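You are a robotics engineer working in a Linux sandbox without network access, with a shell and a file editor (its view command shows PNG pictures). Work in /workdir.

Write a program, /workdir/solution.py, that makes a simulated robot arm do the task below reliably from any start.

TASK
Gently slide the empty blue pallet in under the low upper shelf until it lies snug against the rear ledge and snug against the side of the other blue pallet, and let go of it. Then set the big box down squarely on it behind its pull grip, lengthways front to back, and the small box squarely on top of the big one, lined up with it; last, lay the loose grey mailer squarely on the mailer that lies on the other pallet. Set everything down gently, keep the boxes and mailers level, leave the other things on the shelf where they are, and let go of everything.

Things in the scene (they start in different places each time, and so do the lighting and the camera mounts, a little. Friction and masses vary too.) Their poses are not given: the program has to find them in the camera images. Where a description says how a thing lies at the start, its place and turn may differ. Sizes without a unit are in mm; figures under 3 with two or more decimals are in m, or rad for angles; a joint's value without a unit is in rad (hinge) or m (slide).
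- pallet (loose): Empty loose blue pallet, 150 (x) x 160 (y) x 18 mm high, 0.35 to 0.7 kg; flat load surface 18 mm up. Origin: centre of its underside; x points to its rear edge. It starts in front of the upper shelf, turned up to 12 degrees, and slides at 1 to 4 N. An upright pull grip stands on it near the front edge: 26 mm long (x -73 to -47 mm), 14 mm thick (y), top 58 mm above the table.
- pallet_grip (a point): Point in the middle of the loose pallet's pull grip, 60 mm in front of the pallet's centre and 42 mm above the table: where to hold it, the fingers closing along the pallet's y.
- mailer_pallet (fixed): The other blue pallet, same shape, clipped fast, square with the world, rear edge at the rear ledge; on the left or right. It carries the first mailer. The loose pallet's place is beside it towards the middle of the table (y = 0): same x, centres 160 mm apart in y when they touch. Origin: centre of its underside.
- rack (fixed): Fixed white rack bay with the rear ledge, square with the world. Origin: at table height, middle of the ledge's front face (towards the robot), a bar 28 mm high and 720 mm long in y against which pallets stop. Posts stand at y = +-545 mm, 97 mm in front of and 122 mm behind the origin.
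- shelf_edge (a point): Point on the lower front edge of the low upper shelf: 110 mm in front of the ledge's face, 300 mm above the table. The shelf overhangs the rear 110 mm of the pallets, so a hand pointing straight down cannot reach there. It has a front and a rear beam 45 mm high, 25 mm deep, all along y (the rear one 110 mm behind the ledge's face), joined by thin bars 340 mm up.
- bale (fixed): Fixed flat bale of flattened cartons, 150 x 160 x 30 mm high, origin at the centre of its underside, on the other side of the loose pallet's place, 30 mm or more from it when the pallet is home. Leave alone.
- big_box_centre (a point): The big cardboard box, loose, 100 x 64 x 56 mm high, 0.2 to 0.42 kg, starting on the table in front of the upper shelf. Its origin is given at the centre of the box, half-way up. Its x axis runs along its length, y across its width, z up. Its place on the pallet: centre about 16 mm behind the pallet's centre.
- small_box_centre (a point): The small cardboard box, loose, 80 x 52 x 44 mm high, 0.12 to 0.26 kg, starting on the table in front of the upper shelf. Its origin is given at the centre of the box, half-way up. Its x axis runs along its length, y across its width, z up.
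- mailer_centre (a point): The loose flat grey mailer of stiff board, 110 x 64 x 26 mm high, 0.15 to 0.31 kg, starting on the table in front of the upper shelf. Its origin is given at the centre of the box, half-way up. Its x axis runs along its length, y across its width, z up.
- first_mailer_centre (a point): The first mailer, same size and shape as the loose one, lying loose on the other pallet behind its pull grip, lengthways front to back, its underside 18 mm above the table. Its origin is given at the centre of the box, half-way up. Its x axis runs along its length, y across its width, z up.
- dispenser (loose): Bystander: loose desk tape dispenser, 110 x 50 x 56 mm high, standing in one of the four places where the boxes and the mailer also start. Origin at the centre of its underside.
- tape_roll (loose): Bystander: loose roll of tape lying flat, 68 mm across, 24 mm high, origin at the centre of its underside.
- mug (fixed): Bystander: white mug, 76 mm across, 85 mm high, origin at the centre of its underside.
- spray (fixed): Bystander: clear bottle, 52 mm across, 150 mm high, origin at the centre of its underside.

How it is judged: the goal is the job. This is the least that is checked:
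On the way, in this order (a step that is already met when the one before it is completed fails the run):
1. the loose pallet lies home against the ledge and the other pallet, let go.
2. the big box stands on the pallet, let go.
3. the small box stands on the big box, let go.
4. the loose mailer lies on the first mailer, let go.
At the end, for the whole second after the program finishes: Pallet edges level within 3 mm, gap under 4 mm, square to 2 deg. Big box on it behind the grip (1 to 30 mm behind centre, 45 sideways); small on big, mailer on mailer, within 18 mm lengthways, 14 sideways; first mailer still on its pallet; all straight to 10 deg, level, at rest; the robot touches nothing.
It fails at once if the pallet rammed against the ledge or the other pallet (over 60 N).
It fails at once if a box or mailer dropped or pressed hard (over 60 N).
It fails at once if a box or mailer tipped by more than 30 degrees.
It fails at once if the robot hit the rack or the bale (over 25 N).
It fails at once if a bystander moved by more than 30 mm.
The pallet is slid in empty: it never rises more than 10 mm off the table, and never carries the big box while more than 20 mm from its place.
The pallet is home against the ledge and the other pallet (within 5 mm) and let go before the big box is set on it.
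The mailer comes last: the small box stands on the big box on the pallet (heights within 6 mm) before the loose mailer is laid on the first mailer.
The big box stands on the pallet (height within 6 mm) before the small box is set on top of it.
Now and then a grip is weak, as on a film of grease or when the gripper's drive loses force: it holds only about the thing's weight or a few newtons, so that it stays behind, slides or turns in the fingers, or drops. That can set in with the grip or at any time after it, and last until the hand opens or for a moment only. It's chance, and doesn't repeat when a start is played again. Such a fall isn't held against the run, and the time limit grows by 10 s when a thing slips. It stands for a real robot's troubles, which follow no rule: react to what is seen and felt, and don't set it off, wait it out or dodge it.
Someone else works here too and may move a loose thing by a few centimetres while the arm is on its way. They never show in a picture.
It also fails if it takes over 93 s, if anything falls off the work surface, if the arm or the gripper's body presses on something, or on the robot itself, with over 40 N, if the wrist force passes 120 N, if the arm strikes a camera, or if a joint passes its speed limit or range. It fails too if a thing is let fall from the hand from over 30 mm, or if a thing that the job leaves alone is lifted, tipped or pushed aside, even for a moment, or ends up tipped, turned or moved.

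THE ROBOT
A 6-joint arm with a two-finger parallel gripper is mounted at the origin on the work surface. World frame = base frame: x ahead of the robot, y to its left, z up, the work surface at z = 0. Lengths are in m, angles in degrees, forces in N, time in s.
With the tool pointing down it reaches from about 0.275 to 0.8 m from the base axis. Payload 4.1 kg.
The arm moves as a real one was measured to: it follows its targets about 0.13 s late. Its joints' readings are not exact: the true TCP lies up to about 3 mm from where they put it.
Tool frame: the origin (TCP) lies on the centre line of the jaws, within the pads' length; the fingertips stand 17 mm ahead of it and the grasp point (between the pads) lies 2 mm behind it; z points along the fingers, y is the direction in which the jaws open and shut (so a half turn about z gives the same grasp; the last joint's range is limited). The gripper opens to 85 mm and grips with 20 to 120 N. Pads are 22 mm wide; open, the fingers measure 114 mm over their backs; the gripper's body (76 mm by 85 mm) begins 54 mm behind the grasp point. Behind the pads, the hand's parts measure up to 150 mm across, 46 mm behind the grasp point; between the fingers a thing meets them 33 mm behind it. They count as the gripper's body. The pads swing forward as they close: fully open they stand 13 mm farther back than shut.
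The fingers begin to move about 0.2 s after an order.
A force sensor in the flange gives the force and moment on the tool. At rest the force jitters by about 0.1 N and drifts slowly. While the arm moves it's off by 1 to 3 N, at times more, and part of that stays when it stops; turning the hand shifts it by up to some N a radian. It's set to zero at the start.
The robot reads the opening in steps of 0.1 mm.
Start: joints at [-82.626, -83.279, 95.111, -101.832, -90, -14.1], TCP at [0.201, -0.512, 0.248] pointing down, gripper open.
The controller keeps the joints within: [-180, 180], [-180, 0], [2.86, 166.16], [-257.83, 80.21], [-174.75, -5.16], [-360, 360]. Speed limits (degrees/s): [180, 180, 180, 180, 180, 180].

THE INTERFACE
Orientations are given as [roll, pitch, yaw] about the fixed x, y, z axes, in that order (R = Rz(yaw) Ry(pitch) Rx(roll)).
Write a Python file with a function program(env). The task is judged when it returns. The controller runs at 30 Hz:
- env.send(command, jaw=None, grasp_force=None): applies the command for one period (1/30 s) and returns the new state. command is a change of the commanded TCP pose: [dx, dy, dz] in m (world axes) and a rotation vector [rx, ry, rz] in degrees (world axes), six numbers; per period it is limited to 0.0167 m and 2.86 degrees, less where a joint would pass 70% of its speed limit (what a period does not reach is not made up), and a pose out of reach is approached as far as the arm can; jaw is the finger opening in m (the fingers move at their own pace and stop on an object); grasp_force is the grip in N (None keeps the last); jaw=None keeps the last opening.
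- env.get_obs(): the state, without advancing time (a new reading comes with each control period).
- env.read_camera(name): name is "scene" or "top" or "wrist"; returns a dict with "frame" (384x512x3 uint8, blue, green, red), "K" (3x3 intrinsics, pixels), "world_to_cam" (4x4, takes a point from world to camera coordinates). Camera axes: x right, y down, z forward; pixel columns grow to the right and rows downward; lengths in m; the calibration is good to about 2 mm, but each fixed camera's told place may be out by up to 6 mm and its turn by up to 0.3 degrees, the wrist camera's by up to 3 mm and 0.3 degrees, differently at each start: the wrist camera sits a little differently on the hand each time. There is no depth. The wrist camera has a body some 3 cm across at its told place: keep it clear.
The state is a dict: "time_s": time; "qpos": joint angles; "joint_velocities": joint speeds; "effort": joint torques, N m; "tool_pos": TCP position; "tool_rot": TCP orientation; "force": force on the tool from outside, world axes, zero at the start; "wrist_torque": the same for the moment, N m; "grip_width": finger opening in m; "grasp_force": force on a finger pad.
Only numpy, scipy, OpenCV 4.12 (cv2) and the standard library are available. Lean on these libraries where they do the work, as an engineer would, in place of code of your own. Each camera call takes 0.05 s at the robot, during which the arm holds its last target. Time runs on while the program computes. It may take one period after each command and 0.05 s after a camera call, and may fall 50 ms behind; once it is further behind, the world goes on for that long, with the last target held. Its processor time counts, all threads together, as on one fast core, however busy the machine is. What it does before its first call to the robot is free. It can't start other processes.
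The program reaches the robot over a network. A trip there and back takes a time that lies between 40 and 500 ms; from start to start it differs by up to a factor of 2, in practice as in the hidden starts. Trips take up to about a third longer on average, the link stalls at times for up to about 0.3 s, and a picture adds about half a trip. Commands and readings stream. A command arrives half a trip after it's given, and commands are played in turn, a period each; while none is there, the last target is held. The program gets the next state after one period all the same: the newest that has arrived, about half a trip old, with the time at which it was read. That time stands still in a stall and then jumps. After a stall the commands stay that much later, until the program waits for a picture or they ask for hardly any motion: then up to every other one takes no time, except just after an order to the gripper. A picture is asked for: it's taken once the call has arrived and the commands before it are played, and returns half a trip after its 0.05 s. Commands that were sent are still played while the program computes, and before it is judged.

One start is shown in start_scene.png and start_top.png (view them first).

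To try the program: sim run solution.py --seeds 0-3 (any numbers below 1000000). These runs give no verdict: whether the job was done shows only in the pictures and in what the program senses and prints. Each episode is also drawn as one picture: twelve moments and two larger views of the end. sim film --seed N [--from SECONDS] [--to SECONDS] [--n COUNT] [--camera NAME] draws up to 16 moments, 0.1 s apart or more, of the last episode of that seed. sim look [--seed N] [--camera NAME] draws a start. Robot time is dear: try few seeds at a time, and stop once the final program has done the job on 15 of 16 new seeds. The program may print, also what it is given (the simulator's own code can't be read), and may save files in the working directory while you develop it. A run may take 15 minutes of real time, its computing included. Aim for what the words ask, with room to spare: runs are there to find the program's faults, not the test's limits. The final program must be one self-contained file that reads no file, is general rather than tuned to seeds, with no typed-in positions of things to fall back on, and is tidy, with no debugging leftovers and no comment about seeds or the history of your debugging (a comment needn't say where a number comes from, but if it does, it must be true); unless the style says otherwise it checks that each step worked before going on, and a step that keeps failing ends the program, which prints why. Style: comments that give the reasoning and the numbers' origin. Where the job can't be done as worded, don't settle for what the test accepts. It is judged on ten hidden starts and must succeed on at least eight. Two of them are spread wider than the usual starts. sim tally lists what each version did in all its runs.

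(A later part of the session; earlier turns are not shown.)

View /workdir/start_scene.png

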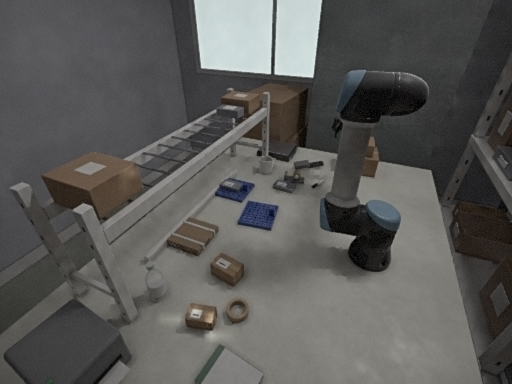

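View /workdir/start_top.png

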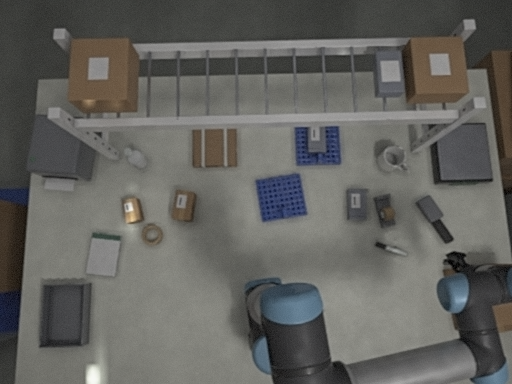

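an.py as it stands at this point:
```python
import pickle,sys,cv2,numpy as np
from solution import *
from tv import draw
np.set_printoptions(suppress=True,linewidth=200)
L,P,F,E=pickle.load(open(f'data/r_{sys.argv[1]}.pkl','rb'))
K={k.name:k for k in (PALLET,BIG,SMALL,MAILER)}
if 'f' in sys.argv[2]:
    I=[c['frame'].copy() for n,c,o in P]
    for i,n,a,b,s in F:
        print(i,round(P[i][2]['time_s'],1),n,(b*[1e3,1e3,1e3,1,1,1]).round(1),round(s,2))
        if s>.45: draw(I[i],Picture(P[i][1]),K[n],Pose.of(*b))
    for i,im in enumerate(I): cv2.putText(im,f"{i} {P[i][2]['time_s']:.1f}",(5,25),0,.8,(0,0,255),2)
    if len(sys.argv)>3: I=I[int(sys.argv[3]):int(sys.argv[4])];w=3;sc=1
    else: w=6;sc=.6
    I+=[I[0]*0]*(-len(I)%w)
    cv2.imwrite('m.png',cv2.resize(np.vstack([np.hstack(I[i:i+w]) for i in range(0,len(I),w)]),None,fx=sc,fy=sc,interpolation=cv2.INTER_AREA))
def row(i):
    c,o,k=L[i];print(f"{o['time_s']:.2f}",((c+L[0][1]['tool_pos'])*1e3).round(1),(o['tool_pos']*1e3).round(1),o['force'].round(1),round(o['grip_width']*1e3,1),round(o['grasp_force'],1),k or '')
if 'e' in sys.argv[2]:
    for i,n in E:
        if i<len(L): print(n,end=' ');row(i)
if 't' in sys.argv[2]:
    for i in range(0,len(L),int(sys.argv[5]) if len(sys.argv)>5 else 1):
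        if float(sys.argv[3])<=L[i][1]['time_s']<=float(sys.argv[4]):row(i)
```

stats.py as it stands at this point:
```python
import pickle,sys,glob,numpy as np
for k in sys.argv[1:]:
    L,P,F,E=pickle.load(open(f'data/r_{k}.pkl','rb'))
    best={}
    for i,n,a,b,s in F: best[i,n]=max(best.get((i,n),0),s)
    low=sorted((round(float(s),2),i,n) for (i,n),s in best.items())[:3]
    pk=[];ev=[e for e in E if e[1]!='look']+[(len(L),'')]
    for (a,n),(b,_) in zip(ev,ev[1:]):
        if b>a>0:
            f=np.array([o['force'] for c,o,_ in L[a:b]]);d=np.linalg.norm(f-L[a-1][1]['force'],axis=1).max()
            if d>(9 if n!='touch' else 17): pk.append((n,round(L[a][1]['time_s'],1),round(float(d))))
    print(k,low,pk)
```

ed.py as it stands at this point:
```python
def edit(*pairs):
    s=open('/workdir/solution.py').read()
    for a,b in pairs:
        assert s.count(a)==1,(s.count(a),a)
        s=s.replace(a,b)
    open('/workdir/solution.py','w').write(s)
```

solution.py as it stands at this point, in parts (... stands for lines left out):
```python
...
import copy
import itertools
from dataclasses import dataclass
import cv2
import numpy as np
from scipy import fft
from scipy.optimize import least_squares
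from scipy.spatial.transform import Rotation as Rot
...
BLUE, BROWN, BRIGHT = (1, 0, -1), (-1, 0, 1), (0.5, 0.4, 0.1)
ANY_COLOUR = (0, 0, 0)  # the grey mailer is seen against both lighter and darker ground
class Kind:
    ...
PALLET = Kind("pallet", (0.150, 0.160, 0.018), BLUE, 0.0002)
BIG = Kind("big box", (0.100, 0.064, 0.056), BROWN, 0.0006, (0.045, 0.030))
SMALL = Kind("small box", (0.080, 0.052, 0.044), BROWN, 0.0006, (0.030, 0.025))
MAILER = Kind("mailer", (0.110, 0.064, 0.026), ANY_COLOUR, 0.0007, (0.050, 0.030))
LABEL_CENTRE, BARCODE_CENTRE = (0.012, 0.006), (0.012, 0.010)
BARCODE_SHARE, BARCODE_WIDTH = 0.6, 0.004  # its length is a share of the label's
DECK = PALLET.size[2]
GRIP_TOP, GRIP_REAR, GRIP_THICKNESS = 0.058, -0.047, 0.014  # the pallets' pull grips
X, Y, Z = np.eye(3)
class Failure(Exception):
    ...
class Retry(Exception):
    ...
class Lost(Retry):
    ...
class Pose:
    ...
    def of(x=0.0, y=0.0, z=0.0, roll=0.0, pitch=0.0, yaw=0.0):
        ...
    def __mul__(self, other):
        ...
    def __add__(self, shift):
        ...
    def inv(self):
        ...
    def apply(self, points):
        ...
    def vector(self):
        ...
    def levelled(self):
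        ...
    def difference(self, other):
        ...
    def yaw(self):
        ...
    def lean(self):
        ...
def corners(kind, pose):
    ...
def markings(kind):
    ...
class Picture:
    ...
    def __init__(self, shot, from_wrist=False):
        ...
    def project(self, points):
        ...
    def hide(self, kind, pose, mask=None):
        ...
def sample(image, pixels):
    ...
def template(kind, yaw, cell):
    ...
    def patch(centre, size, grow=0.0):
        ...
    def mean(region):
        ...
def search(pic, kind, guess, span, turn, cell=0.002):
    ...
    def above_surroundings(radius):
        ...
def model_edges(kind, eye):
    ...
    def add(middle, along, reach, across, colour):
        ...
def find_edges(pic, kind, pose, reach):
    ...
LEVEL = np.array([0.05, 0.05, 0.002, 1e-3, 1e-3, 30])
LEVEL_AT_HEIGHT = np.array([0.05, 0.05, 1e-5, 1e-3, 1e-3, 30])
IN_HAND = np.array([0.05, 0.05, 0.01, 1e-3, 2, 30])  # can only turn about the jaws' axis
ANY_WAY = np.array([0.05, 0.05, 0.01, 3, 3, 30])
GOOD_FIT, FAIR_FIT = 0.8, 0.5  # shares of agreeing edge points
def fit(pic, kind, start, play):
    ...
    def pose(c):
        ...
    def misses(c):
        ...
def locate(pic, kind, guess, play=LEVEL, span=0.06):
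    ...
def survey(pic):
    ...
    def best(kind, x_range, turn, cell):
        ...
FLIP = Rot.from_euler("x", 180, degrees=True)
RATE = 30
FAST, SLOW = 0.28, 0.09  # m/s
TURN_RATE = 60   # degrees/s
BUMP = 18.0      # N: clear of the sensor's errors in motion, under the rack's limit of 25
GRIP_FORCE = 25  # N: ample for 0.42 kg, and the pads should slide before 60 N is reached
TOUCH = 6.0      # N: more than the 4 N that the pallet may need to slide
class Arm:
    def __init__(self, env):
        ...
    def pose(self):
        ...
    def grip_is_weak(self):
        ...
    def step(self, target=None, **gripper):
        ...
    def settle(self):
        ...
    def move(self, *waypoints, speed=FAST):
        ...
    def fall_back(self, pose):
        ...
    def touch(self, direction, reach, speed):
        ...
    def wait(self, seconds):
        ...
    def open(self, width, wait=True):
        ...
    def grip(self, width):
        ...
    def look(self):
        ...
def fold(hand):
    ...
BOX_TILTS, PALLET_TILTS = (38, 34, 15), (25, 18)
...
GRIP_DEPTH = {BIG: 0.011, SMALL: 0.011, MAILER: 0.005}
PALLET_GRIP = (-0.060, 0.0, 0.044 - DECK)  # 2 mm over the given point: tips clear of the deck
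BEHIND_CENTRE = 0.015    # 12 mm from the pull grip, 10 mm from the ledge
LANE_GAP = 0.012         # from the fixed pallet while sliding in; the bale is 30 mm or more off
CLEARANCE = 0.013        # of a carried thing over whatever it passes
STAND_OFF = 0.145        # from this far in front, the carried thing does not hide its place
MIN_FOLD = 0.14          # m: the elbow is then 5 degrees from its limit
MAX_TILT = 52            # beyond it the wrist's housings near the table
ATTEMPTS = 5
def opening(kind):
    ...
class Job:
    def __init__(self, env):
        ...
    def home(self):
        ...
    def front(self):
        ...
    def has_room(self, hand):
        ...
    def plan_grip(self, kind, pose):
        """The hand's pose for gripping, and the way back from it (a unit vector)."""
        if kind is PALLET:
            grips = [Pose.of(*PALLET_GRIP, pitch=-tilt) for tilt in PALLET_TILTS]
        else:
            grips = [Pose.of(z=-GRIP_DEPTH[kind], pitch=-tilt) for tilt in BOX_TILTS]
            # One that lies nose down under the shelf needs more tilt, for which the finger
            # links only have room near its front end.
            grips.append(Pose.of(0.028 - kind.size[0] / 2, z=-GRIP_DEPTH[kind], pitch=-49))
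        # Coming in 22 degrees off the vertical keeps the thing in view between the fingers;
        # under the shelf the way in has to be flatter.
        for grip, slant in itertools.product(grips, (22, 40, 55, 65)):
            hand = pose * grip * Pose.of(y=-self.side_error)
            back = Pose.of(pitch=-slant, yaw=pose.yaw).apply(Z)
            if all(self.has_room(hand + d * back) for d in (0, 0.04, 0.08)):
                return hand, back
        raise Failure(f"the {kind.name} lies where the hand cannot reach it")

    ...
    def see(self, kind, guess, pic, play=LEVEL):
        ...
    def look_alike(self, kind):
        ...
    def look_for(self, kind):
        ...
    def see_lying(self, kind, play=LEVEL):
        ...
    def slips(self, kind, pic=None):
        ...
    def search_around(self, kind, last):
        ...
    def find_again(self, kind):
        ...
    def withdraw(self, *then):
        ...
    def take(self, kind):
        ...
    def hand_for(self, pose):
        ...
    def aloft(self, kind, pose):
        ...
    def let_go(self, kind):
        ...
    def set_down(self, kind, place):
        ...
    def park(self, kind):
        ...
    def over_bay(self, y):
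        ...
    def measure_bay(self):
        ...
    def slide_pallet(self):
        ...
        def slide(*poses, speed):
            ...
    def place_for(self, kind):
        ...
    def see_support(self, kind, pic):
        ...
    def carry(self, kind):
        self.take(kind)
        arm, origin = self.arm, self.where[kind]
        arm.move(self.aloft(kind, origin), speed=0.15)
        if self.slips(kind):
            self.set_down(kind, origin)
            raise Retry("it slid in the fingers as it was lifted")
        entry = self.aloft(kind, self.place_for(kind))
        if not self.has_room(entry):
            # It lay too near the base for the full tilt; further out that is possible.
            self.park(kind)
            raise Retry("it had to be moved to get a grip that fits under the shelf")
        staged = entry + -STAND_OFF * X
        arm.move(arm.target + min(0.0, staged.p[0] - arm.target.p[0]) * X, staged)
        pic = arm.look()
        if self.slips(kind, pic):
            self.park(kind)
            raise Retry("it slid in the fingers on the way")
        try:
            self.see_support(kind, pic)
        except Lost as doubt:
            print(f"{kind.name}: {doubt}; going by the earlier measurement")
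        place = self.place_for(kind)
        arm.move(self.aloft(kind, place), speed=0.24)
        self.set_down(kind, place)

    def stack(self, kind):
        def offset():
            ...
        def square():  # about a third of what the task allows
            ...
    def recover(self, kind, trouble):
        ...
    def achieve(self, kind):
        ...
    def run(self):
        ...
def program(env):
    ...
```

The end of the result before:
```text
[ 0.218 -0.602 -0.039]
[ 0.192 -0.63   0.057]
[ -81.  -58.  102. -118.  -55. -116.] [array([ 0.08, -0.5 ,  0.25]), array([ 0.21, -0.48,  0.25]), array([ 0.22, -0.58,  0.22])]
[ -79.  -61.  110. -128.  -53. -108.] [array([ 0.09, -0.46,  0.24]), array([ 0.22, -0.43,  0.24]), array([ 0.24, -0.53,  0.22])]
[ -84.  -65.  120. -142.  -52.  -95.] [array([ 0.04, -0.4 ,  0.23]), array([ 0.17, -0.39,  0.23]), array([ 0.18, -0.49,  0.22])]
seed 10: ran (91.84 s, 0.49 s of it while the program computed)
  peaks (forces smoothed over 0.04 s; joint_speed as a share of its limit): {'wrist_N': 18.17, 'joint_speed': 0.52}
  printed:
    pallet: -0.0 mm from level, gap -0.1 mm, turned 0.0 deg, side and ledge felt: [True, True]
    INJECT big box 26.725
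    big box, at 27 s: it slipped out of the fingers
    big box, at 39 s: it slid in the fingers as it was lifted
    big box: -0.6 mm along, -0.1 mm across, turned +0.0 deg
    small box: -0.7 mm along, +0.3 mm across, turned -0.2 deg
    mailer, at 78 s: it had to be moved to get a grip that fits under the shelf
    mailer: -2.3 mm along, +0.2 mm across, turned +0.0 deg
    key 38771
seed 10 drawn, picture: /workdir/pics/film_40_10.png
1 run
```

```bash
cd /workdir; python3 an.py 38771 fe 12 24 | awk '($1 ~ /^[0-9]/ && $2>26 && $2<58) || ($1 !~ /^[0-9]/ && $2>26 && $2<50)' | cut -c1-110; python3 stats.py 38771
```

View /workdir/m.png

```text
12 26.2 big box [535.1 -21.2 126.9   0.   -0.2   0.6] 0.93
12 26.2 pallet [665.6 -21.4  15.9  -0.    0.    0.8] 0.97
13 29.9 big box [682.6 -21.1  89.3  -0.1  25.    0.6] 0.98
14 30.9 big box [683.2 -21.1  88.7  -0.3  24.8   0.5] 0.9
15 31.8 big box [683.4 -21.2  88.6  -0.6  24.9   0.4] 0.88
16 33.6 big box [684.  -21.2  88.4  -0.6  25.4   0.6] 0.91
17 34.8 big box [685.4 -21.1 120.7   0.    3.7   0.7] 0.95
18 36.0 big box [683.9 -21.3  98.7  -0.6  25.3   0.5] 0.92
19 40.3 big box [683.4 -21.3  88.5  -0.1  25.    0.8] 0.93
20 41.2 big box [683.6 -21.3  88.6  -0.5  25.    0.6] 0.87
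21 42.9 big box [683.8 -21.5  88.4  -0.6  24.7   0.6] 0.86
22 44.1 big box [684.8 -21.3 123.5   0.    2.5   0.8] 0.97
23 45.5 big box [535.5 -21.2 126.9   0.   -0.4   0.8] 0.89
23 45.5 pallet [665.9 -21.7  15.9   0.    0.    0.9] 1.0
24 47.9 big box [680.6 -21.4  81.6   0.    0.4   0.8] 0.97
25 51.6 big box [680.3 -21.6  71.9   0.    0.    1. ] 0.94
26 53.8 small box [445.6 329.5  40.9   0.   -0.    4.4] 0.96
27 54.8 small box [444.9 329.5  42.1   0.    0.    4.6] 0.86
28 56.4 small box [445.4 329.5  42.4   0.    2.4   4.6] 0.9
29 57.8 small box [445.4 329.5 128.1  -0.   -1.2   4.7] 0.93
look 26.22 [535.6 -20.6 115.5] [535.3 -20.6 115.2] [ 1.5 -1.  -3. ] 63.5 28.1 
move 26.22 [535.6 -20.6 115.5] [535.3 -20.6 115.2] [ 1.5 -1.  -3. ] 63.5 28.1 
open 27.49 [680.8 -20.6 115.3] [680.5 -20.6 115.2] [ 1.1 -1.1  0. ] 50.8 0.0 {'jaw': 0.078}
move 28.23 [680.7 -20.6 115.3] [680.8 -20.6 115.3] [ 1.4 -1.8 -0.6] 78.0 0.0 
look 30.01 [571.5 -21.1 170. ] [571.5 -21.1 170. ] [ 0.9 -2.1 -0.2] 78.0 0.0 {'jaw': 0.078}
open 30.01 [571.5 -21.1 170. ] [571.5 -21.1 170. ] [ 0.9 -2.1 -0.2] 78.0 0.0 {'jaw': 0.078}
move 30.02 [571.6 -21.1 169.9] [571.5 -21.1 170. ] [ 0.5 -2.3 -0.5] 78.0 0.0 
look 30.92 [592.6 -21.5 134.5] [592.5 -21.5 134.5] [ 0.2 -1.5  0.1] 78.0 0.0 
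move 30.92 [592.6 -21.5 134.5] [592.5 -21.5 134.5] [ 0.2 -1.5  0.1] 78.0 0.0 
look 31.81 [625.8 -21.2 110.8] [625.8 -21.2 110.9] [ 0.1 -1.6  0.1] 78.0 0.0 
move 31.81 [625.8 -21.2 110.8] [625.8 -21.2 110.9] [ 0.1 -1.6  0.1] 78.0 0.0 
grip 32.85 [658.9 -21.   87.9] [658.8 -21.   87.9] [ 0.4 -1.9  0.1] 78.0 0.0 {'jaw': 0.048, 'grasp_force': 25}
look 33.58 [658.9 -21.   87.9] [658.9 -21.   87.9] [-0.  -1.5  0.8] 63.6 29.1 
move 33.58 [658.9 -21.   87.9] [658.9 -21.   87.9] [-0.  -1.5  0.8] 63.6 29.1 
look 34.88 [661.5 -20.9 115.9] [661.4 -20.8 115.5] [ 1.6 -2.1 -3.5] 63.5 28.4 
move 34.88 [661.5 -20.9 115.9] [661.4 -20.8 115.5] [ 1.6 -2.1 -3.5] 63.5 28.4 
look 36.08 [659.8 -21.  102.4] [659.6 -21.  102.1] [ 1.1 -1.6 -1.8] 63.5 28.3 
move 36.08 [659.8 -21.  102.4] [659.6 -21.  102.1] [ 1.1 -1.6 -1.8] 63.5 28.3 
touch 36.65 [659.6 -21.   95.5] [659.4 -21.   95.4] [ 0.8 -2.3 -2. ] 63.5 28.3 
open 37.87 [659.6 -21.   91.4] [659.8 -21.   91.4] [ 1.7 -2.2  0.1] 63.5 28.5 {'jaw': 0.078}
move 38.27 [659.6 -21.   91.4] [659.6 -21.   91.4] [ 0.6 -1.4 -0.2] 78.0 0.0 
open 39.45 [569.6 -22.5 136.4] [569.8 -22.6 136.4] [ 1.1 -1.5 -0.1] 78.0 0.0 {'jaw': 0.078}
move 39.48 [569.8 -22.5 136.4] [569.7 -22.5 136.4] [ 1.5 -1.  -0.6] 78.0 0.0 
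look 40.34 [594.  -21.8 133.7] [593.8 -21.8 133.7] [ 1.  -1.8 -0.5] 78.0 0.0 
move 40.34 [594.  -21.8 133.7] [593.8 -21.8 133.7] [ 1.  -1.8 -0.5] 78.0 0.0 
look 41.25 [626.  -21.6 110.8] [626.  -21.6 110.8] [ 0.4 -2.4  0.2] 78.0 0.0 
move 41.25 [626.  -21.6 110.8] [626.  -21.6 110.8] [ 0.4 -2.4  0.2] 78.0 0.0 
grip 42.21 [659.  -21.2  87.9] [658.9 -21.2  87.9] [ 0.8 -2.1 -0.2] 78.0 0.0 {'jaw': 0.048, 'grasp_force': 25}
look 42.92 [659.  -21.2  87.9] [659.1 -21.2  88. ] [ 1.6 -2.4 -0.2] 63.6 29.0 
move 42.92 [659.  -21.2  87.9] [659.1 -21.2  88. ] [ 1.6 -2.4 -0.2] 63.6 29.0 
look 44.17 [661.4 -21.1 116.4] [661.3 -21.1 116. ] [ 1.8 -2.  -2.9] 63.5 29.4 
move 44.17 [661.4 -21.1 116.4] [661.3 -21.1 116. ] [ 1.8 -2.  -2.9] 63.5 29.4 
look 45.53 [512.6 -21.  118.4] [512.4 -20.9 118.1] [ 2.  -2.3 -2.6] 63.5 29.4 
move 45.53 [512.6 -21.  118.4] [512.4 -20.9 118.1] [ 2.  -2.3 -2.6] 63.5 29.4 
move 46.73 [657.7 -21.3 118.4] [657.5 -21.2 118.1] [ 2.  -2.  -2.3] 63.5 29.4 
look 47.95 [657.7 -21.3  73.3] [657.6 -21.3  73. ] [ 1.3 -2.2 -1.5] 63.5 29.4 
move 47.95 [657.7 -21.3  73.3] [657.6 -21.3  73. ] [ 1.3 -2.2 -1.5] 63.5 29.4 
touch 48.67 [657.9 -21.4  66.9] [657.7 -21.4  66.8] [ 1.5 -2.7 -2.9] 63.5 29.4 
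open 49.81 [657.9 -21.4  63.3] [657.9 -21.4  63.2] [ 2.6 -1.9 -0.3] 63.5 29.4 {'jaw': 0.078}
38771 [(0.8, 38, 'mailer'), (0.86, 21, 'big box'), (0.86, 27, 'small box')] [('grip', 69.5, 20), ('touch', 75.3, 19), ('grip', 81.4, 10)]
```

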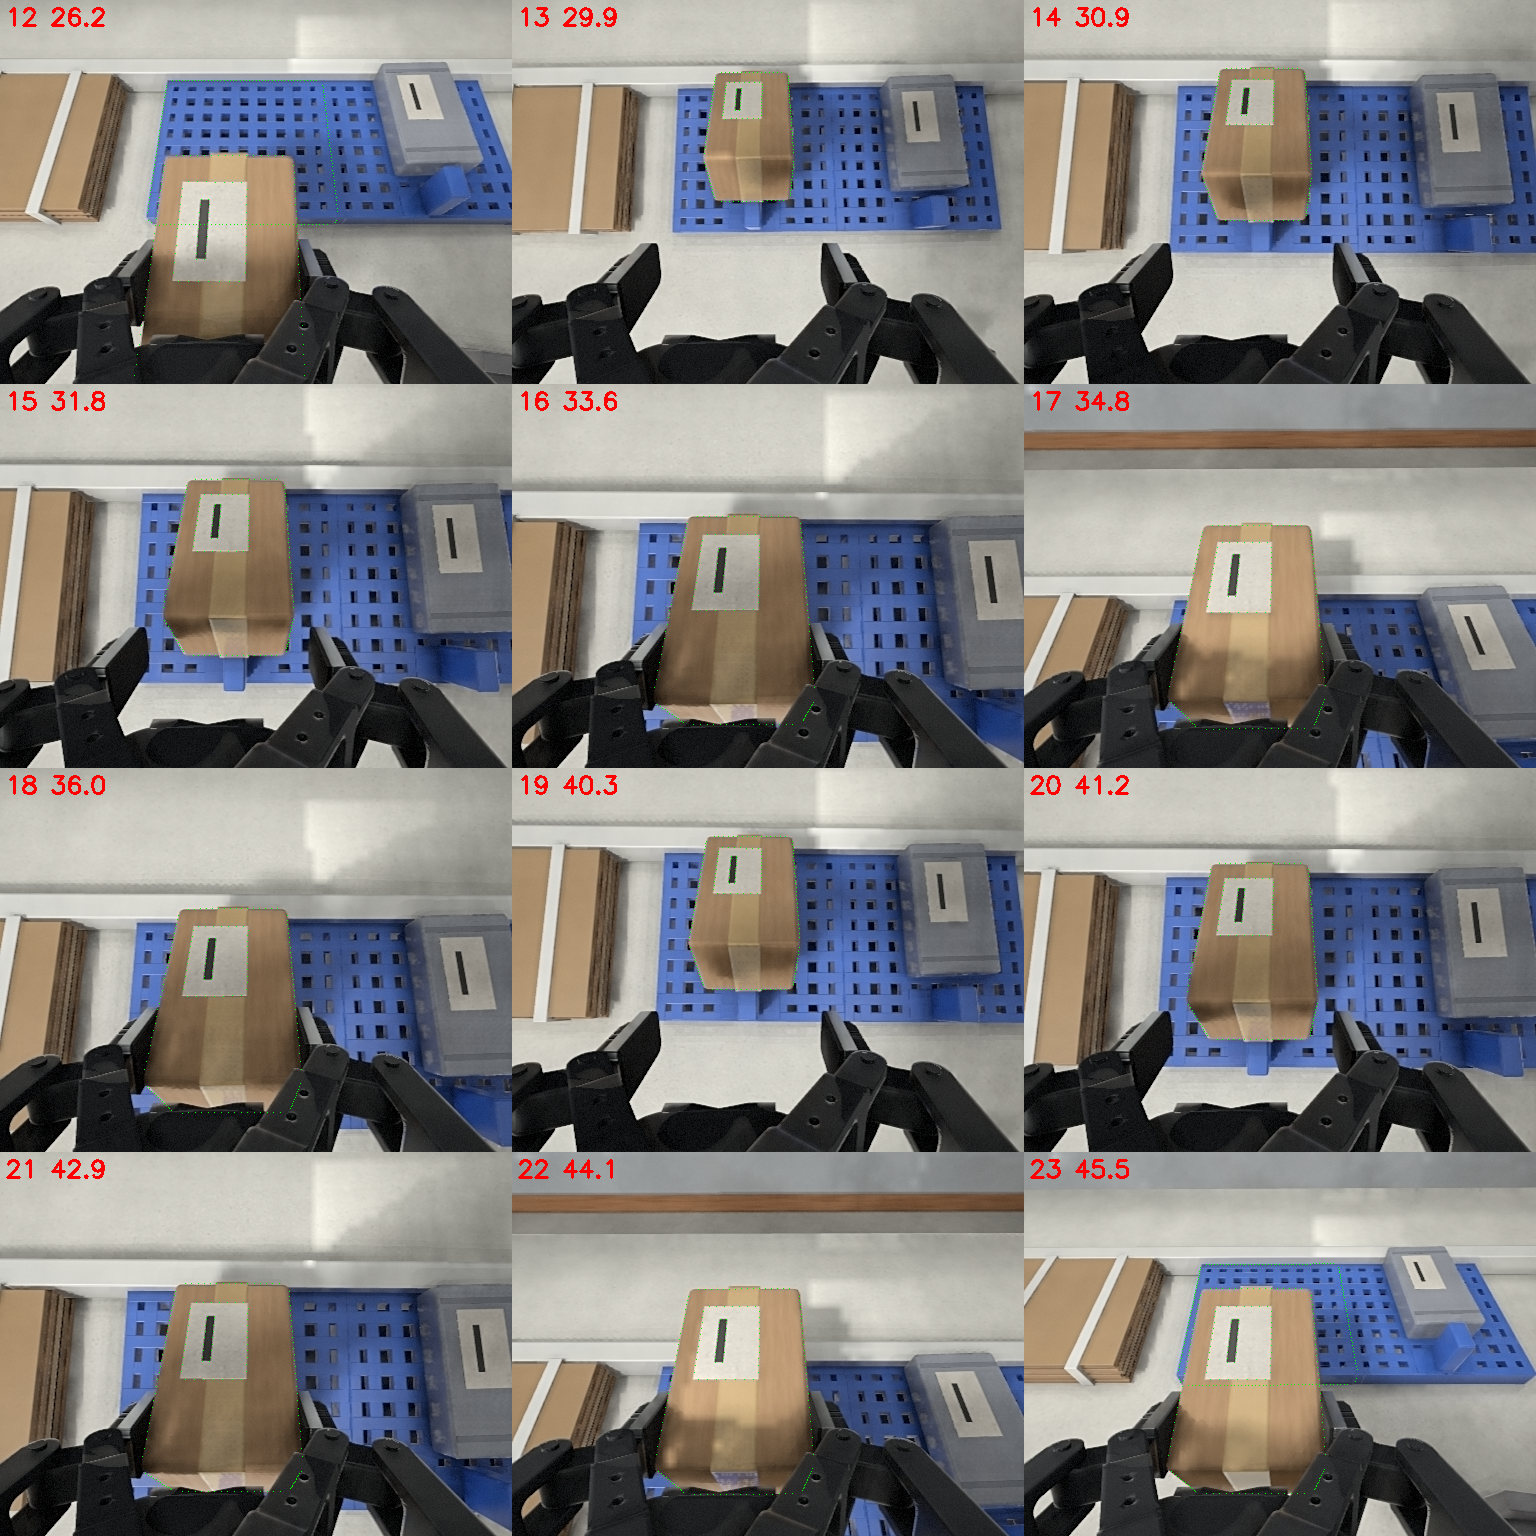

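```bash
cd /workdir; python3 - <<'E'
from ed import edit
edit(
('''            self.set_down(kind, origin)
''','''            if origin.lean > 5:
                self.park(kind)
            else:
                self.set_down(kind, origin)
'''),
('''            hand = pose * grip * Pose.of(y=-self.side_error)
''','''            hand = pose * grip * Pose.of(y=-self.side_error)
            # A thing measured too low must not take the fingertips down to the table or deck.
            hand.p[2] = max(hand.p[2], kind.size[2] + grip.p[2] - 0.001)
'''))
E
awk 'length>100{print FILENAME": "FNR}' solution.py; sed -n '105,900p' solution.py
```

```text
solution.py: 266
solution.py: 378
solution.py: 394
solution.py: 470
solution.py: 569
solution.py: 721
solution.py: 750
def corners(kind, pose):
    length, width, height = kind.size
    return pose.apply(list(itertools.product(
        (-length / 2, length / 2), (-width / 2, width / 2), (-height, 0))))


def markings(kind):
    """Centre and size of the label and of the barcode on it."""
    return ((LABEL_CENTRE, kind.label),
            (BARCODE_CENTRE, (BARCODE_SHARE * kind.label[0], BARCODE_WIDTH)))


# ---------------------------------------------------------------------------- vision

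class Picture:
    """A calibrated picture, with a mask of the pixels that nothing known hides."""

    def __init__(self, shot, from_wrist=False):
        self.image = shot["frame"].astype(np.float32)
        self.projection = shot["K"] @ shot["world_to_cam"][:3]
        self.eye = np.linalg.inv(shot["world_to_cam"])[:3, 3]
        self.clear = np.ones(self.image.shape[:2], np.uint8)
        self.contrast = np.ones_like(self.clear)  # where an outline would show
        if from_wrist:
            # The gripper is the black that reaches in from the foot of the picture. The
            # opening parts it from the barcode; the dilation covers its lit rims.
            black = (cv2.blur(shot["frame"], (3, 3)).max(axis=2) < 45).astype(np.uint8)
            _, parts = cv2.connectedComponents(
                cv2.morphologyEx(black, cv2.MORPH_OPEN, np.ones((5, 5))))
            foot = np.unique(parts[-40:])
            self.clear -= cv2.dilate(np.isin(parts, foot[foot > 0]).astype(np.uint8),
                                     np.ones((15, 15)))

    def project(self, points):
        u = points @ self.projection[:, :3].T + self.projection[:, 3]
        return u[..., :2] / np.maximum(u[..., 2:], 1e-3)

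    def hide(self, kind, pose, mask=None):
        """Strike a thing out of a mask; by default, as hiding what is to be measured."""
        mask = self.clear if mask is None else mask
        hull = cv2.convexHull(self.project(corners(kind, pose)).astype(np.int32))
        cv2.fillConvexPoly(mask, hull, 0)
        cv2.polylines(mask, [hull], True, 0, 5)


def sample(image, pixels):
    return cv2.remap(image, pixels.astype(np.float32), None, cv2.INTER_LINEAR)


def template(kind, yaw, cell):
    """Weights on the four feature maps of `search` for a top face turned by `yaw`."""
    half = int((np.hypot(*kind.size[:2]) / 2 + 0.012) / cell)
    gx, gy = np.mgrid[-half:half + 1, -half:half + 1] * cell
    c, s = np.cos(np.radians(yaw)), np.sin(np.radians(yaw))
    x, y = c * gx + s * gy, c * gy - s * gx

    def patch(centre, size, grow=0.0):
        outside = np.maximum(abs(x - centre[0]) - size[0] / 2, abs(y - centre[1]) - size[1] / 2)
        return np.clip(0.5 + (grow - outside) / cell, 0, 1)

    def mean(region):
        return region / region.sum()

    face = patch((0, 0), kind.size, -kind.inset)
    around = mean(patch((0, 0), kind.size, 0.010) - face)
    bright, brown, blue, dark = weights = np.zeros((4,) + x.shape, np.float32)
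    if kind is PALLET:
        # The shelf's beam can hide the rear edge, so the front half counts double.
        rim = (face - patch((0, 0), kind.size, -0.012)) * (1 + (x < 0))
        blue += mean(rim) - mean(around * (1 + (x < 0)))
    else:
        label, barcode = (patch(*marking) for marking in markings(kind))
        body, paper = mean(face - label), mean(label - barcode)
        border = mean((patch(*markings(kind)[0], 0.007) - label) * face)
        bright += 0.5 * paper - 0.3 * border - 0.2 * mean(barcode)
        if kind is MAILER:
            dark += 0.25 * body - 0.1 * around - 0.15 * paper  # other grey things lack the label
            brown -= body
            blue -= body
        else:
            brown += 0.6 * body - 0.3 * around - 0.3 * paper
    return weights


def search(pic, kind, guess, span, turn, cell=0.002):
    """Best match within +-span (x, y) and +-turn of a guess, at the guess's height.

    The picture is rectified onto the plane of the top face, where a thing has its true
    size whatever the camera, and matched against a template at each turn.
    """
    yaws = guess.yaw + np.arange(-turn, turn + 1, 5)
    templates = np.array([template(kind, yaw, cell) for yaw in yaws])
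    reach = (np.broadcast_to(span, 2) / cell).astype(int)
    nx, ny = reach + templates.shape[-1] // 2
    gx, gy = np.mgrid[-nx:nx + 1, -ny:ny + 1] * cell
    pixels = pic.project(np.dstack([gx, gy, 0 * gx]) + guess.p)
    b, g, r = cv2.split(sample(pic.image, pixels) + 4)  # the 4 keeps ratios quiet in black
    seen = sample(pic.clear, pixels).astype(np.float32)
    shade = np.log(b + g)

    def above_surroundings(radius):
        blurred = [cv2.blur(m, (int(2 * radius / cell) | 1,) * 2) for m in (shade * seen, seen)]
        return shade - blurred[0] / (blurred[1] + 1e-3)

    # Ratios, clipped, so that neither the lighting nor one strong edge decides the match.
    warmth = (r - b) / (r + b)
    blue = np.clip((-warmth - 0.12) / 0.10, 0, 1)
    blue = cv2.morphologyEx(blue, cv2.MORPH_CLOSE, np.ones((5, 5)))  # fills the deck's holes
    features = seen * np.array([np.clip(above_surroundings(0.016) / 0.2, -1, 1),
                                np.clip((warmth - 0.07) / 0.10, 0, 1), blue,
                                np.clip(-above_surroundings(0.07) / 0.15, -1, 1)])
    # Correlating by FFT transforms the picture once for all turns.
    used = templates.any(axis=(0, 2, 3))
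    shape = [fft.next_fast_len(n, True) for n in seen.shape]
    spectra = fft.rfft2(templates[:, used], shape).conj() * fft.rfft2(features[used], shape)
    scores = fft.irfft2(spectra.sum(axis=1), shape)[:, :2 * reach[0] + 1, :2 * reach[1] + 1]
    k, i, j = np.unravel_index(scores.argmax(), scores.shape)
    return Pose.of(*(guess.p + cell * np.r_[(i, j) - reach, 0]), yaw=yaws[k])


def model_edges(kind, eye):
    """Points on the outline seen from `eye` and on the markings, in the thing's frame, each
    with the directions along and across (outwards) its edge and the edge's colour weights."""
    rows = []

    def add(middle, along, reach, across, colour):
        rows.extend((middle + t * along, along, across, colour)
                    for t in np.linspace(-reach, reach, max(2, int(reach / 0.0016))))

    axes, half = np.eye(3), np.array(kind.size) / 2
    rounding = 3 * kind.inset
    core = half - rounding - kind.inset * (X + Y)
    for (i, j, k), si, sj in itertools.product(((0, 1, 2), (0, 2, 1), (1, 2, 0)), (-1, 1), (-1, 1)):
        middle = si * core[i] * axes[i] + sj * core[j] * axes[j] - half[2] * Z
        ray = eye - middle
        if (si * ray[i] > 0) != (sj * ray[j] > 0):  # one face seen, one not: on the outline
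            across = np.cross(axes[k], ray)
            across *= np.sign(si * across[i] + sj * across[j]) / np.linalg.norm(across)
            add(middle + rounding * across, axes[k], half[k] - 0.006, across, kind.colour)
    if kind.label:
        for (centre, size), sign in zip(markings(kind), (1, -1)):
            for i, side in itertools.product((0, 1), (-1, 1)):
                add(np.r_[centre, 0] + side * size[i] / 2 * axes[i], axes[1 - i],
                    0.42 * size[1 - i], side * axes[i], sign * np.array(BRIGHT))
    return (np.array(column, float) for column in zip(*rows))


def find_edges(pic, kind, pose, reach):
    """Look for an edge within `reach` pixels of each visible model point. Returns the points
    that have one, the edges' pixels and normals, and the number of points looked at."""
    points, along, across, colours = model_edges(kind, pose.inv().apply(pic.eye))
    pixels = pic.project(pose.apply(points))
    tangents, outwards = (pic.project(pose.apply(points + 0.002 * d)) - pixels
                          for d in (along, across))
    tangents /= np.linalg.norm(tangents, axis=1, keepdims=True)
    normals = tangents[:, ::-1] * [1, -1]
    normals *= np.sign((normals * outwards).sum(axis=1, keepdims=True))

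    steps = np.arange(-reach - 2, reach + 3)
    lines = pixels[:, None] + steps[:, None] * normals[:, None]
    printed = points[:, 2] == 0
    visible = sample(pic.clear, lines).all(axis=1) & (printed | sample(pic.contrast, lines).all(axis=1))
    profile = sum(sample(pic.image, lines + k * tangents[:, None]) for k in (-1, 0, 1)) / 3
    fall = profile[:, :-2] - profile[:, 2:]
    strength = np.where(colours.any(axis=1, keepdims=True),
                        (fall * colours[:, None]).sum(axis=2), abs(fall).mean(axis=2))
    # The strongest edge, near ones preferred, placed between pixels by a parabola.
    nearness = np.exp(-0.5 * (steps[2:-2] / reach) ** 2)
    best = (strength[:, 1:-1] * nearness).argmax(axis=1) + 1
    left, peak, right = (strength[np.arange(len(best)), best + k] for k in (-1, 0, 1))
    offset = steps[best + 1] + np.clip(
        0.5 * (right - left) / np.maximum(2 * peak - left - right, 1e-3), -1, 1)
    good = visible & (peak > 8)  # grey levels: above the pictures' noise
    return points[good], (pixels + offset[:, None] * normals)[good], normals[good], visible.sum()


# How far a fit may stray (x, y, z, roll, pitch, yaw) for the cost of half a pixel's miss. The
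# height is left free unless it was measured before, as camera and joint errors shift it.
LEVEL = np.array([0.05, 0.05, 0.002, 1e-3, 1e-3, 30])
LEVEL_AT_HEIGHT = np.array([0.05, 0.05, 1e-5, 1e-3, 1e-3, 30])
IN_HAND = np.array([0.05, 0.05, 0.01, 1e-3, 2, 30])  # can only turn about the jaws' axis
ANY_WAY = np.array([0.05, 0.05, 0.01, 3, 3, 30])
GOOD_FIT, FAIR_FIT = 0.8, 0.5  # shares of agreeing edge points


def fit(pic, kind, start, play):
    """Fit the model's edges to the picture. Returns the pose and the share of the visible
    edge points that lie within a pixel of it."""
    origin, change = start.vector(), np.zeros(6)

    def pose(c):
        return Pose.of(*origin + c * play)

    def misses(c):
        return ((pic.project(pose(c).apply(points)) - edges) * normals).sum(axis=1)

    for reach in (8, 5, 3, 2):
        points, edges, normals, looked_at = find_edges(pic, kind, pose(change), reach)
        if len(points) < 25:
            return start, 0.0
        change = least_squares(lambda c: np.r_[misses(c), 0.5 * c], change, loss="cauchy",
                               f_scale=reach / 4, x_scale="jac", ftol=1e-3, max_nfev=8).x
    return pose(change), (abs(misses(change)) < 1).sum() / max(looked_at, 50)


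def locate(pic, kind, guess, play=LEVEL, span=0.06):
    """Fit a thing where it is expected or, if that is poor, where a search nearby finds it."""
    result = fit(pic, kind, guess, play)
    if result[1] < GOOD_FIT:
        found = search(pic, kind, guess, span, 30)
        result = max(result, fit(pic, kind, found, play), key=lambda r: r[1])
    return result


def survey(pic):
    """Rough poses, from the top camera, of the fixed pallet and of the things to be moved."""
    def best(kind, x_range, turn, cell):
        middle = Pose.of(np.mean(x_range), 0, kind.size[2])
        pose = search(pic, kind, middle, (np.ptp(x_range) / 2, 0.545), turn, cell)
        pic.hide(kind, pose)
        return pose

    # Everything is sought between the rack's posts and within the arm's reach, 0.275 to 0.8 m.
    loose, fixed = sorted((best(PALLET, (0.275, 0.8), 25, 0.005) for _ in range(2)),
                          key=lambda pose: pose.p[0])
    found = {kind: best(kind, (0.275, fixed.p[0]), 45, 0.003) for kind in (BIG, SMALL, MAILER)}
    return Pose.of(*fixed.p), {PALLET: loose, **found}


# ---------------------------------------------------------------------------- the arm

# The hand's frame is the tool's turned half round about x: x points to the wrist camera and
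# z back up the hand, so a hand that points down with the camera ahead has all angles zero.
FLIP = Rot.from_euler("x", 180, degrees=True)
RATE = 30
FAST, SLOW = 0.28, 0.09  # m/s
TURN_RATE = 60   # degrees/s
BUMP = 18.0      # N: clear of the sensor's errors in motion, under the rack's limit of 25
GRIP_FORCE = 25  # N: ample for 0.42 kg, and the pads should slide before 60 N is reached
TOUCH = 6.0      # N: more than the 4 N that the pallet may need to slide


class Arm:
    def __init__(self, env):
        self.env = env
        self.state = env.get_obs()
        self.target = self.pose
        self.gripped_width = None

    @property
    def pose(self):
        rotation = Rot.from_euler("xyz", self.state["tool_rot"], degrees=True)
        return Pose(np.array(self.state["tool_pos"]), rotation * FLIP)

    @property
    def grip_is_weak(self):
        return self.state["grasp_force"] < 0.8 * GRIP_FORCE  # a sound grip read 24 N or more

    def step(self, target=None, **gripper):
        """One control period; raises Lost if what was gripped has left the fingers."""
        target = target or self.target
        turn = (target.R * self.target.R.inv()).as_rotvec(degrees=True)
        self.state = self.env.send(np.r_[target.p - self.target.p, turn], **gripper)
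        self.target = target
        if self.gripped_width and self.state["grip_width"] < self.gripped_width - 0.005:
            self.gripped_width = None
            raise Lost("it slipped out of the fingers")

    def settle(self):
        """Wait until the arm is at rest at its target, give or take its sag under load."""
        deadline = self.state["time_s"] + 1.5
        while self.state["time_s"] < deadline:
            distance, angle = self.pose.difference(self.target)
            if distance < 0.0015 and angle < 0.5 and abs(self.state["joint_velocities"]).max() < 0.7:
                return
            self.step()
        # The controller does not make up what a joint limit cut off: start from the truth.
        self.target = self.pose

    def move(self, *waypoints, speed=FAST):
        """Go through the waypoints, corners rounded, and stop if the hand bumps into anything.
        `speed` is one value, or one for each leg."""
        path = np.array([pose.vector() for pose in (self.target, *waypoints)])
        legs = np.diff(path, axis=0)
        ends = np.r_[0, np.cumsum(RATE * np.maximum(
            np.linalg.norm(legs[:, :3], axis=1) / speed,
            np.linalg.norm(legs[:, 3:], axis=1) / TURN_RATE) + 1e-6)]
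        ticks = np.arange(np.ceil(ends[-1]) + 1)
        ramp = np.hanning(12)[1:-1]  # a third of a second to get up to speed
        steps = np.column_stack([np.convolve(np.diff(np.interp(ticks, ends, column)), ramp / ramp.sum())
                                 for column in path.T])
        force = self.state["force"]
        for vector in path[0] + np.cumsum(steps, axis=0):
            self.step(Pose.of(*vector))
            if np.linalg.norm(self.state["force"] - force) > BUMP:
                self.fall_back(self.pose)
                raise Lost("the hand bumped into something")
        self.settle()

    def fall_back(self, pose):
        """Quickly take the target, which runs ahead of the arm, back to `pose`."""
< truncated lines 309-440 >
...tertools.product(grips, (22, 40, 55, 65)):
            hand = pose * grip * Pose.of(y=-self.side_error)
            # A thing measured too low must not take the fingertips down to the table or deck.
            hand.p[2] = max(hand.p[2], kind.size[2] + grip.p[2] - 0.001)
            back = Pose.of(pitch=-slant, yaw=pose.yaw).apply(Z)
            if all(self.has_room(hand + d * back) for d in (0, 0.04, 0.08)):
                return hand, back
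        raise Failure(f"the {kind.name} lies where the hand cannot reach it")

    # ---- looking

    def see(self, kind, guess, pic, play=LEVEL):
        pose, share = locate(pic, kind, guess, play)
        if share < FAIR_FIT:
            raise Lost(f"no {kind.name} is seen where one should be")
        return pose

    def look_alike(self, kind):
        """The kind and pose of what a thing ends up touching and could be confused with."""
        return {PALLET: (PALLET, self.fixed), SMALL: (BIG, self.where[BIG]),
                MAILER: (MAILER, self.first_mailer)}.get(kind)

    def look_for(self, kind):
        """A wrist picture in which no outline is expected against the thing's look-alike."""
        pic = self.arm.look()
        if self.look_alike(kind):
            pic.hide(*self.look_alike(kind), pic.clear if kind is PALLET else pic.contrast)
        return pic

    def see_lying(self, kind, play=LEVEL):
        """Measure a thing that the hand does not hold, and note where it is."""
        guess = self.where[kind]
        self.where[kind] = self.see(kind, guess, self.look_for(kind), ANY_WAY if guess.lean > 3 else play)
        return self.where[kind]

    def slips(self, kind, pic=None):
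        """Measure the gripped thing again. Returns whether the grip is giving way."""
        pic = pic or self.look_for(kind)
        hand, before = self.arm.pose, self.held
        if kind is PALLET:
            pose, share = locate(pic, kind, (hand * before).levelled())
        else:
            pose, share = locate(pic, kind, hand * before, IN_HAND, span=0.03)
        if share < FAIR_FIT:
            return True
        self.where[kind], self.held = pose, hand.inv() * pose
        distance, angle = self.held.difference(before)
        return distance > 0.005 or angle > 4 or self.arm.grip_is_weak

    def search_around(self, kind, last):
        """Search a fresh picture near `last`, at each height and lean a fallen thing could
        have. Returns the best pose and its share of agreeing edges."""
        other = self.look_alike(kind)
        pic = self.look_for(kind)
        beside = copy.deepcopy(pic)
        if other:
            beside.hide(*other)
        supports, leans, play = [(beside, 0.0)], [(0, 0)], LEVEL
        if kind is not PALLET:
            supports += [(beside, DECK), (pic, other[1].p[2] if other else GRIP_TOP)]
            leans += [(0, 18), (0, -18), (18, 0), (-18, 0), (0, 36), (0, -36)]
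            play = ANY_WAY
        found = [(view, search(view, kind, Pose.of(*last.p[:2], z + kind.size[2], yaw=last.yaw),
                               0.13, 60, 0.003)) for view, z in supports]
        best = None, 0.0
        for (roll, pitch), (view, start) in itertools.product(leans, found):
            pose, share = fit(view, kind, start * Pose.of(roll=roll, pitch=pitch), play)
            if share > best[1] and not (other and pose.difference(other[1])[0] < 0.015):
                best = pose, share
            if best[1] > GOOD_FIT:
                break
        return best

    def find_again(self, kind):
        """Look down on where a thing was lost, then on the table nearer the robot."""
        for back in (0.0, 0.12):
            last = self.where[kind] + -back * X
            view = Pose.of(np.clip(last.p[0] - 0.05, 0.33, self.front - 0.02), last.p[1], 0.17,
                           pitch=-25)
            (self.arm.move if back else self.withdraw)(view)
            pose, share = self.search_around(kind, last)
            if share > FAIR_FIT:
                self.where[kind] = pose if pose.lean > 5 else pose.levelled()
                return
        raise Failure(f"the {kind.name} is not seen lying upright near where it was lost")

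    # ---- handling

    def withdraw(self, *then):
        """Draw the open hand back and up: flat enough to stay under the shelf if it is there."""
        hand = self.arm.target
        for shift in ((-0.03, 0, 0.075), (-0.09, 0, 0.045), (-0.09, 0, 0.02), (0, 0, 0.06)):
            away = hand + Pose.of(yaw=hand.yaw).apply(shift)
            if self.has_room(away):
                break
        self.arm.move(away, *then, speed=np.array([0.18] + [FAST] * len(then)))

    def take(self, kind):
        """Grip a thing, measuring it twice on the way in, since it may be moved meanwhile."""
        width = GRIP_THICKNESS if kind is PALLET else kind.size[1]
        self.arm.open(opening(kind), wait=False)
        hand, back = self.plan_grip(kind, self.where[kind])
        for _ in range(ATTEMPTS):
            for distance, allowed in ((0.08, 0.02), (0.04, 0.005)):
                self.arm.move(hand + distance * back)
                aimed, (hand, back) = hand, self.plan_grip(kind, self.see_lying(kind))
                if hand.difference(aimed)[0] > allowed:
                    break
            else:
                break
            self.arm.move(aimed + 0.08 * back)
        else:
            raise Retry("it does not lie still")
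        self.arm.move(hand + 0.03 * back, hand, speed=SLOW)
        self.held = planned = hand.inv() * self.where[kind]
        for _ in range(ATTEMPTS):
            self.arm.grip(width)
            self.slips(kind)
            if not self.arm.grip_is_weak:
                break
            print(f"{kind.name}: the pads press too weakly, gripping again")
            self.arm.open(opening(kind))
        else:
            raise Failure("the gripper keeps losing its force")
        if self.held.difference(planned)[0] > 0.012:
            self.let_go(kind)
            raise Lost("it moved as it was gripped")

    def hand_for(self, pose):
        """The hand's pose that puts the gripped thing at `pose`."""
        return pose * self.held.inv()

    def aloft(self, kind, pose):
        """The hand's pose that carries the gripped thing over `pose`: no higher than it takes
        to clear the pull grips, the tallest things on the way, and what the thing goes on."""
        height = max(GRIP_TOP + kind.size[2], self.place_for(kind).p[2]) + CLEARANCE
        return self.hand_for(Pose.of(*pose.p[:2], height, yaw=pose.yaw))

    def let_go(self, kind):
        self.arm.open(opening(kind))
        self.held = None

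    def set_down(self, kind, place):
        """Lower the gripped thing until it is felt to stand, and let go."""
        self.arm.move(self.hand_for(place + 0.010 * Z), speed=SLOW)
        self.slips(kind)
        self.arm.move(self.hand_for(place + 0.004 * Z), speed=SLOW)
        if not self.arm.touch(-Z, 0.011, 0.006):
            print(f"{kind.name}: no firm contact felt, the grip may be weak")
        self.where[kind] = place
        self.let_go(kind)
        self.withdraw()

    def park(self, kind):
        """Put the gripped thing down where the pallet's lane was, to grip it afresh."""
        spot = Pose.of(self.front - 0.085, self.home.p[1], kind.size[2])
        here, above = self.aloft(kind, self.arm.target * self.held), self.aloft(kind, spot)
        self.arm.move(here, here + min(0.0, above.p[0] - here.p[0]) * X, above)
        self.set_down(kind, spot)

    # ---- steps

    def over_bay(self, y):
        """A view from just behind the pallets' front edge: their outline is then their top
        edges, whereas a side seen at a grazing angle mirrors the table and looks too small."""
        return Pose.of(self.front + 0.005, y, 0.11, pitch=-25)

    def measure_bay(self):
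        view = self.over_bay(self.fixed.p[1])
        self.arm.move(view + (-0.06, 0, 0.02), view)
        pic = self.arm.look()
        self.first_mailer = self.see(MAILER, self.first_mailer, pic)
        pic.hide(MAILER, self.first_mailer)
        self.fixed = self.see(PALLET, self.fixed, pic)

    def slide_pallet(self):
        self.take(PALLET)
        start, home = self.where[PALLET], self.home
        # The jaws centre the pull grip, so any offset seen now is the camera's error.
        self.side_error = np.clip(self.held.apply(PALLET_GRIP)[1], -0.005, 0.005)

        def slide(*poses, speed):
            # The hand keeps its height and tilt, so the pallet stays flat on the table.
            z = self.where[PALLET].p[2]
            self.arm.move(*(self.hand_for(Pose.of(*q.p[:2], z, yaw=q.yaw)) for q in poses), speed=speed)
            if self.slips(PALLET):
                raise Retry("it shifted in the fingers")

        # Line up in the lane. Unless the pallet is well inside the bay already, its rear
        # corners are first kept 10 mm in front of the fixed pallet and the bale.
        lane = home + self.inward * LANE_GAP * Y
        overlap = corners(PALLET, start)[:, 0].max() - (self.front - 0.010)
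        if overlap < 0.05:
            start = start + min(0.0, -overlap) * X
            slide(start, lane + (start.p[0] - lane.p[0]) * X, speed=0.12)
        slide(lane + -0.012 * X, speed=0.12)
        self.arm.move(self.arm.target + (home.p - self.where[PALLET].p) * (1, 1, 0)
                      + (-0.003, self.inward * 0.003, 0), speed=0.04)
        # Pushing on the ledge is stiff (about 45 N/mm was measured), hence only 2 mm/s.
        felt = [self.arm.touch(-self.inward * Y, 0.008, 0.005), self.arm.touch(X, 0.007, 0.002)]
        self.where[PALLET] = (self.arm.target * self.held).levelled()
        self.let_go(PALLET)
        self.arm.move(self.arm.target + (-0.02, 0, 0.055),
                      self.over_bay((home.p[1] + self.fixed.p[1]) / 2))

        # Both pallets in one picture, at the height at which the fixed one was measured.
        pic = self.arm.look()
        pic.hide(MAILER, self.first_mailer)
        both = copy.deepcopy(pic)
        guess = self.where[PALLET] + (self.fixed.p[2] - self.where[PALLET].p[2]) * Z
        pic.hide(PALLET, self.fixed)
        pallet = self.where[PALLET] = self.see(PALLET, guess, pic, LEVEL_AT_HEIGHT)
        both.hide(PALLET, pallet)
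        x, y, _, _, _, yaw = (self.see(PALLET, self.fixed, both, LEVEL_AT_HEIGHT).inv() * pallet).vector()
        gap = abs(y) - PALLET.size[1]
        report = (f"{1000 * x:+.1f} mm from level, gap {1000 * gap:.1f} mm, turned {yaw:.1f} deg, "
                  f"side and ledge felt: {felt}")
        if abs(x) > 0.002 or gap > 0.0025 or abs(yaw) > 1.2:
            raise Retry("not snug: " + report)
        return report

    def place_for(self, kind):
        """Where a thing belongs, going by the last measurement of what it goes on."""
        if kind is BIG:
            return self.where[PALLET] * Pose.of(BEHIND_CENTRE, z=kind.size[2])
        if kind is SMALL:
            return self.where[BIG] + kind.size[2] * Z
        # The pull grip stands higher than the first mailer: stay 4 mm behind it.
        foremost = self.fixed.p[0] + GRIP_REAR + 0.004 + kind.size[0] / 2
        return self.first_mailer + (max(0.0, foremost - self.first_mailer.p[0]), 0, kind.size[2])

    def see_support(self, kind, pic):
        """Measure again what the carried thing goes on, in case it has been moved. Its height
        is kept from the view from above, as this slanting view tells it badly."""
        pic.hide(kind, self.where[kind])
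        if kind is BIG:
            pic.hide(PALLET, self.fixed)
            self.where[PALLET] = self.see(PALLET, self.where[PALLET], pic, LEVEL_AT_HEIGHT)
        elif kind is SMALL:
            self.where[BIG] = self.see(BIG, self.where[BIG], pic, LEVEL_AT_HEIGHT)
        else:
            self.first_mailer = self.see(MAILER, self.first_mailer, pic, LEVEL_AT_HEIGHT)

    def carry(self, kind):
        self.take(kind)
        arm, origin = self.arm, self.where[kind]
        arm.move(self.aloft(kind, origin), speed=0.15)
        if self.slips(kind):
            if origin.lean > 5:
                self.park(kind)
            else:
                self.set_down(kind, origin)
            raise Retry("it slid in the fingers as it was lifted")
        entry = self.aloft(kind, self.place_for(kind))
        if not self.has_room(entry):
            # It lay too near the base for the full tilt; further out that is possible.
            self.park(kind)
            raise Retry("it had to be moved to get a grip that fits under the shelf")
        staged = entry + -STAND_OFF * X
        arm.move(arm.target + min(0.0, staged.p[0] - arm.target.p[0]) * X, staged)
        pic = arm.look()
        if self.slips(kind, pic):
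            self.park(kind)
            raise Retry("it slid in the fingers on the way")
        try:
            self.see_support(kind, pic)
        except Lost as doubt:
            print(f"{kind.name}: {doubt}; going by the earlier measurement")
        place = self.place_for(kind)
        arm.move(self.aloft(kind, place), speed=0.24)
        self.set_down(kind, place)

    def stack(self, kind):
        def offset():
            return (self.place_for(kind).inv() * self.where[kind]).vector()

        def square():  # about a third of what the task allows
            return abs(offset()[:3]).max() < 0.006 and abs(offset()[3:]).max() < 4

        if not square():  # it can be already, having slipped out just over its place
            self.carry(kind)
            self.see_lying(kind, LEVEL_AT_HEIGHT)
        x, y, _, _, _, yaw = offset()
        report = f"{1000 * x:+.1f} mm along, {1000 * y:+.1f} mm across, turned {yaw:+.1f} deg"
        if not square():
            raise Retry("not square: " + report)
        return report

    def recover(self, kind, trouble):
        """After a mishap: get the hand empty and clear, and know where the thing lies."""
        if self.held:
            self.where[kind] = self.arm.pose * self.held
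        if self.arm.gripped_width and kind is not PALLET:
            self.park(kind)
        elif self.held or isinstance(trouble, Lost):
            self.let_go(kind)
            self.find_again(kind)

    def achieve(self, kind):
        trouble = None
        for _ in range(ATTEMPTS):
            try:
                if trouble:
                    self.recover(kind, trouble)
                print(f"{kind.name}: {self.slide_pallet() if kind is PALLET else self.stack(kind)}")
                return
            except Retry as error:
                trouble = error
                print(f"{kind.name}, at {self.arm.state['time_s']:.0f} s: {trouble}")
        raise Failure(f"the {kind.name} is not in place after {ATTEMPTS} attempts")

    def run(self):
        self.measure_bay()
        for kind in (PALLET, BIG, SMALL, MAILER):
            self.achieve(kind)


def program(env):
    try:
        Job(env).run()
    except (Failure, Retry) as reason:
        print(f"Stopped: {reason}")
```

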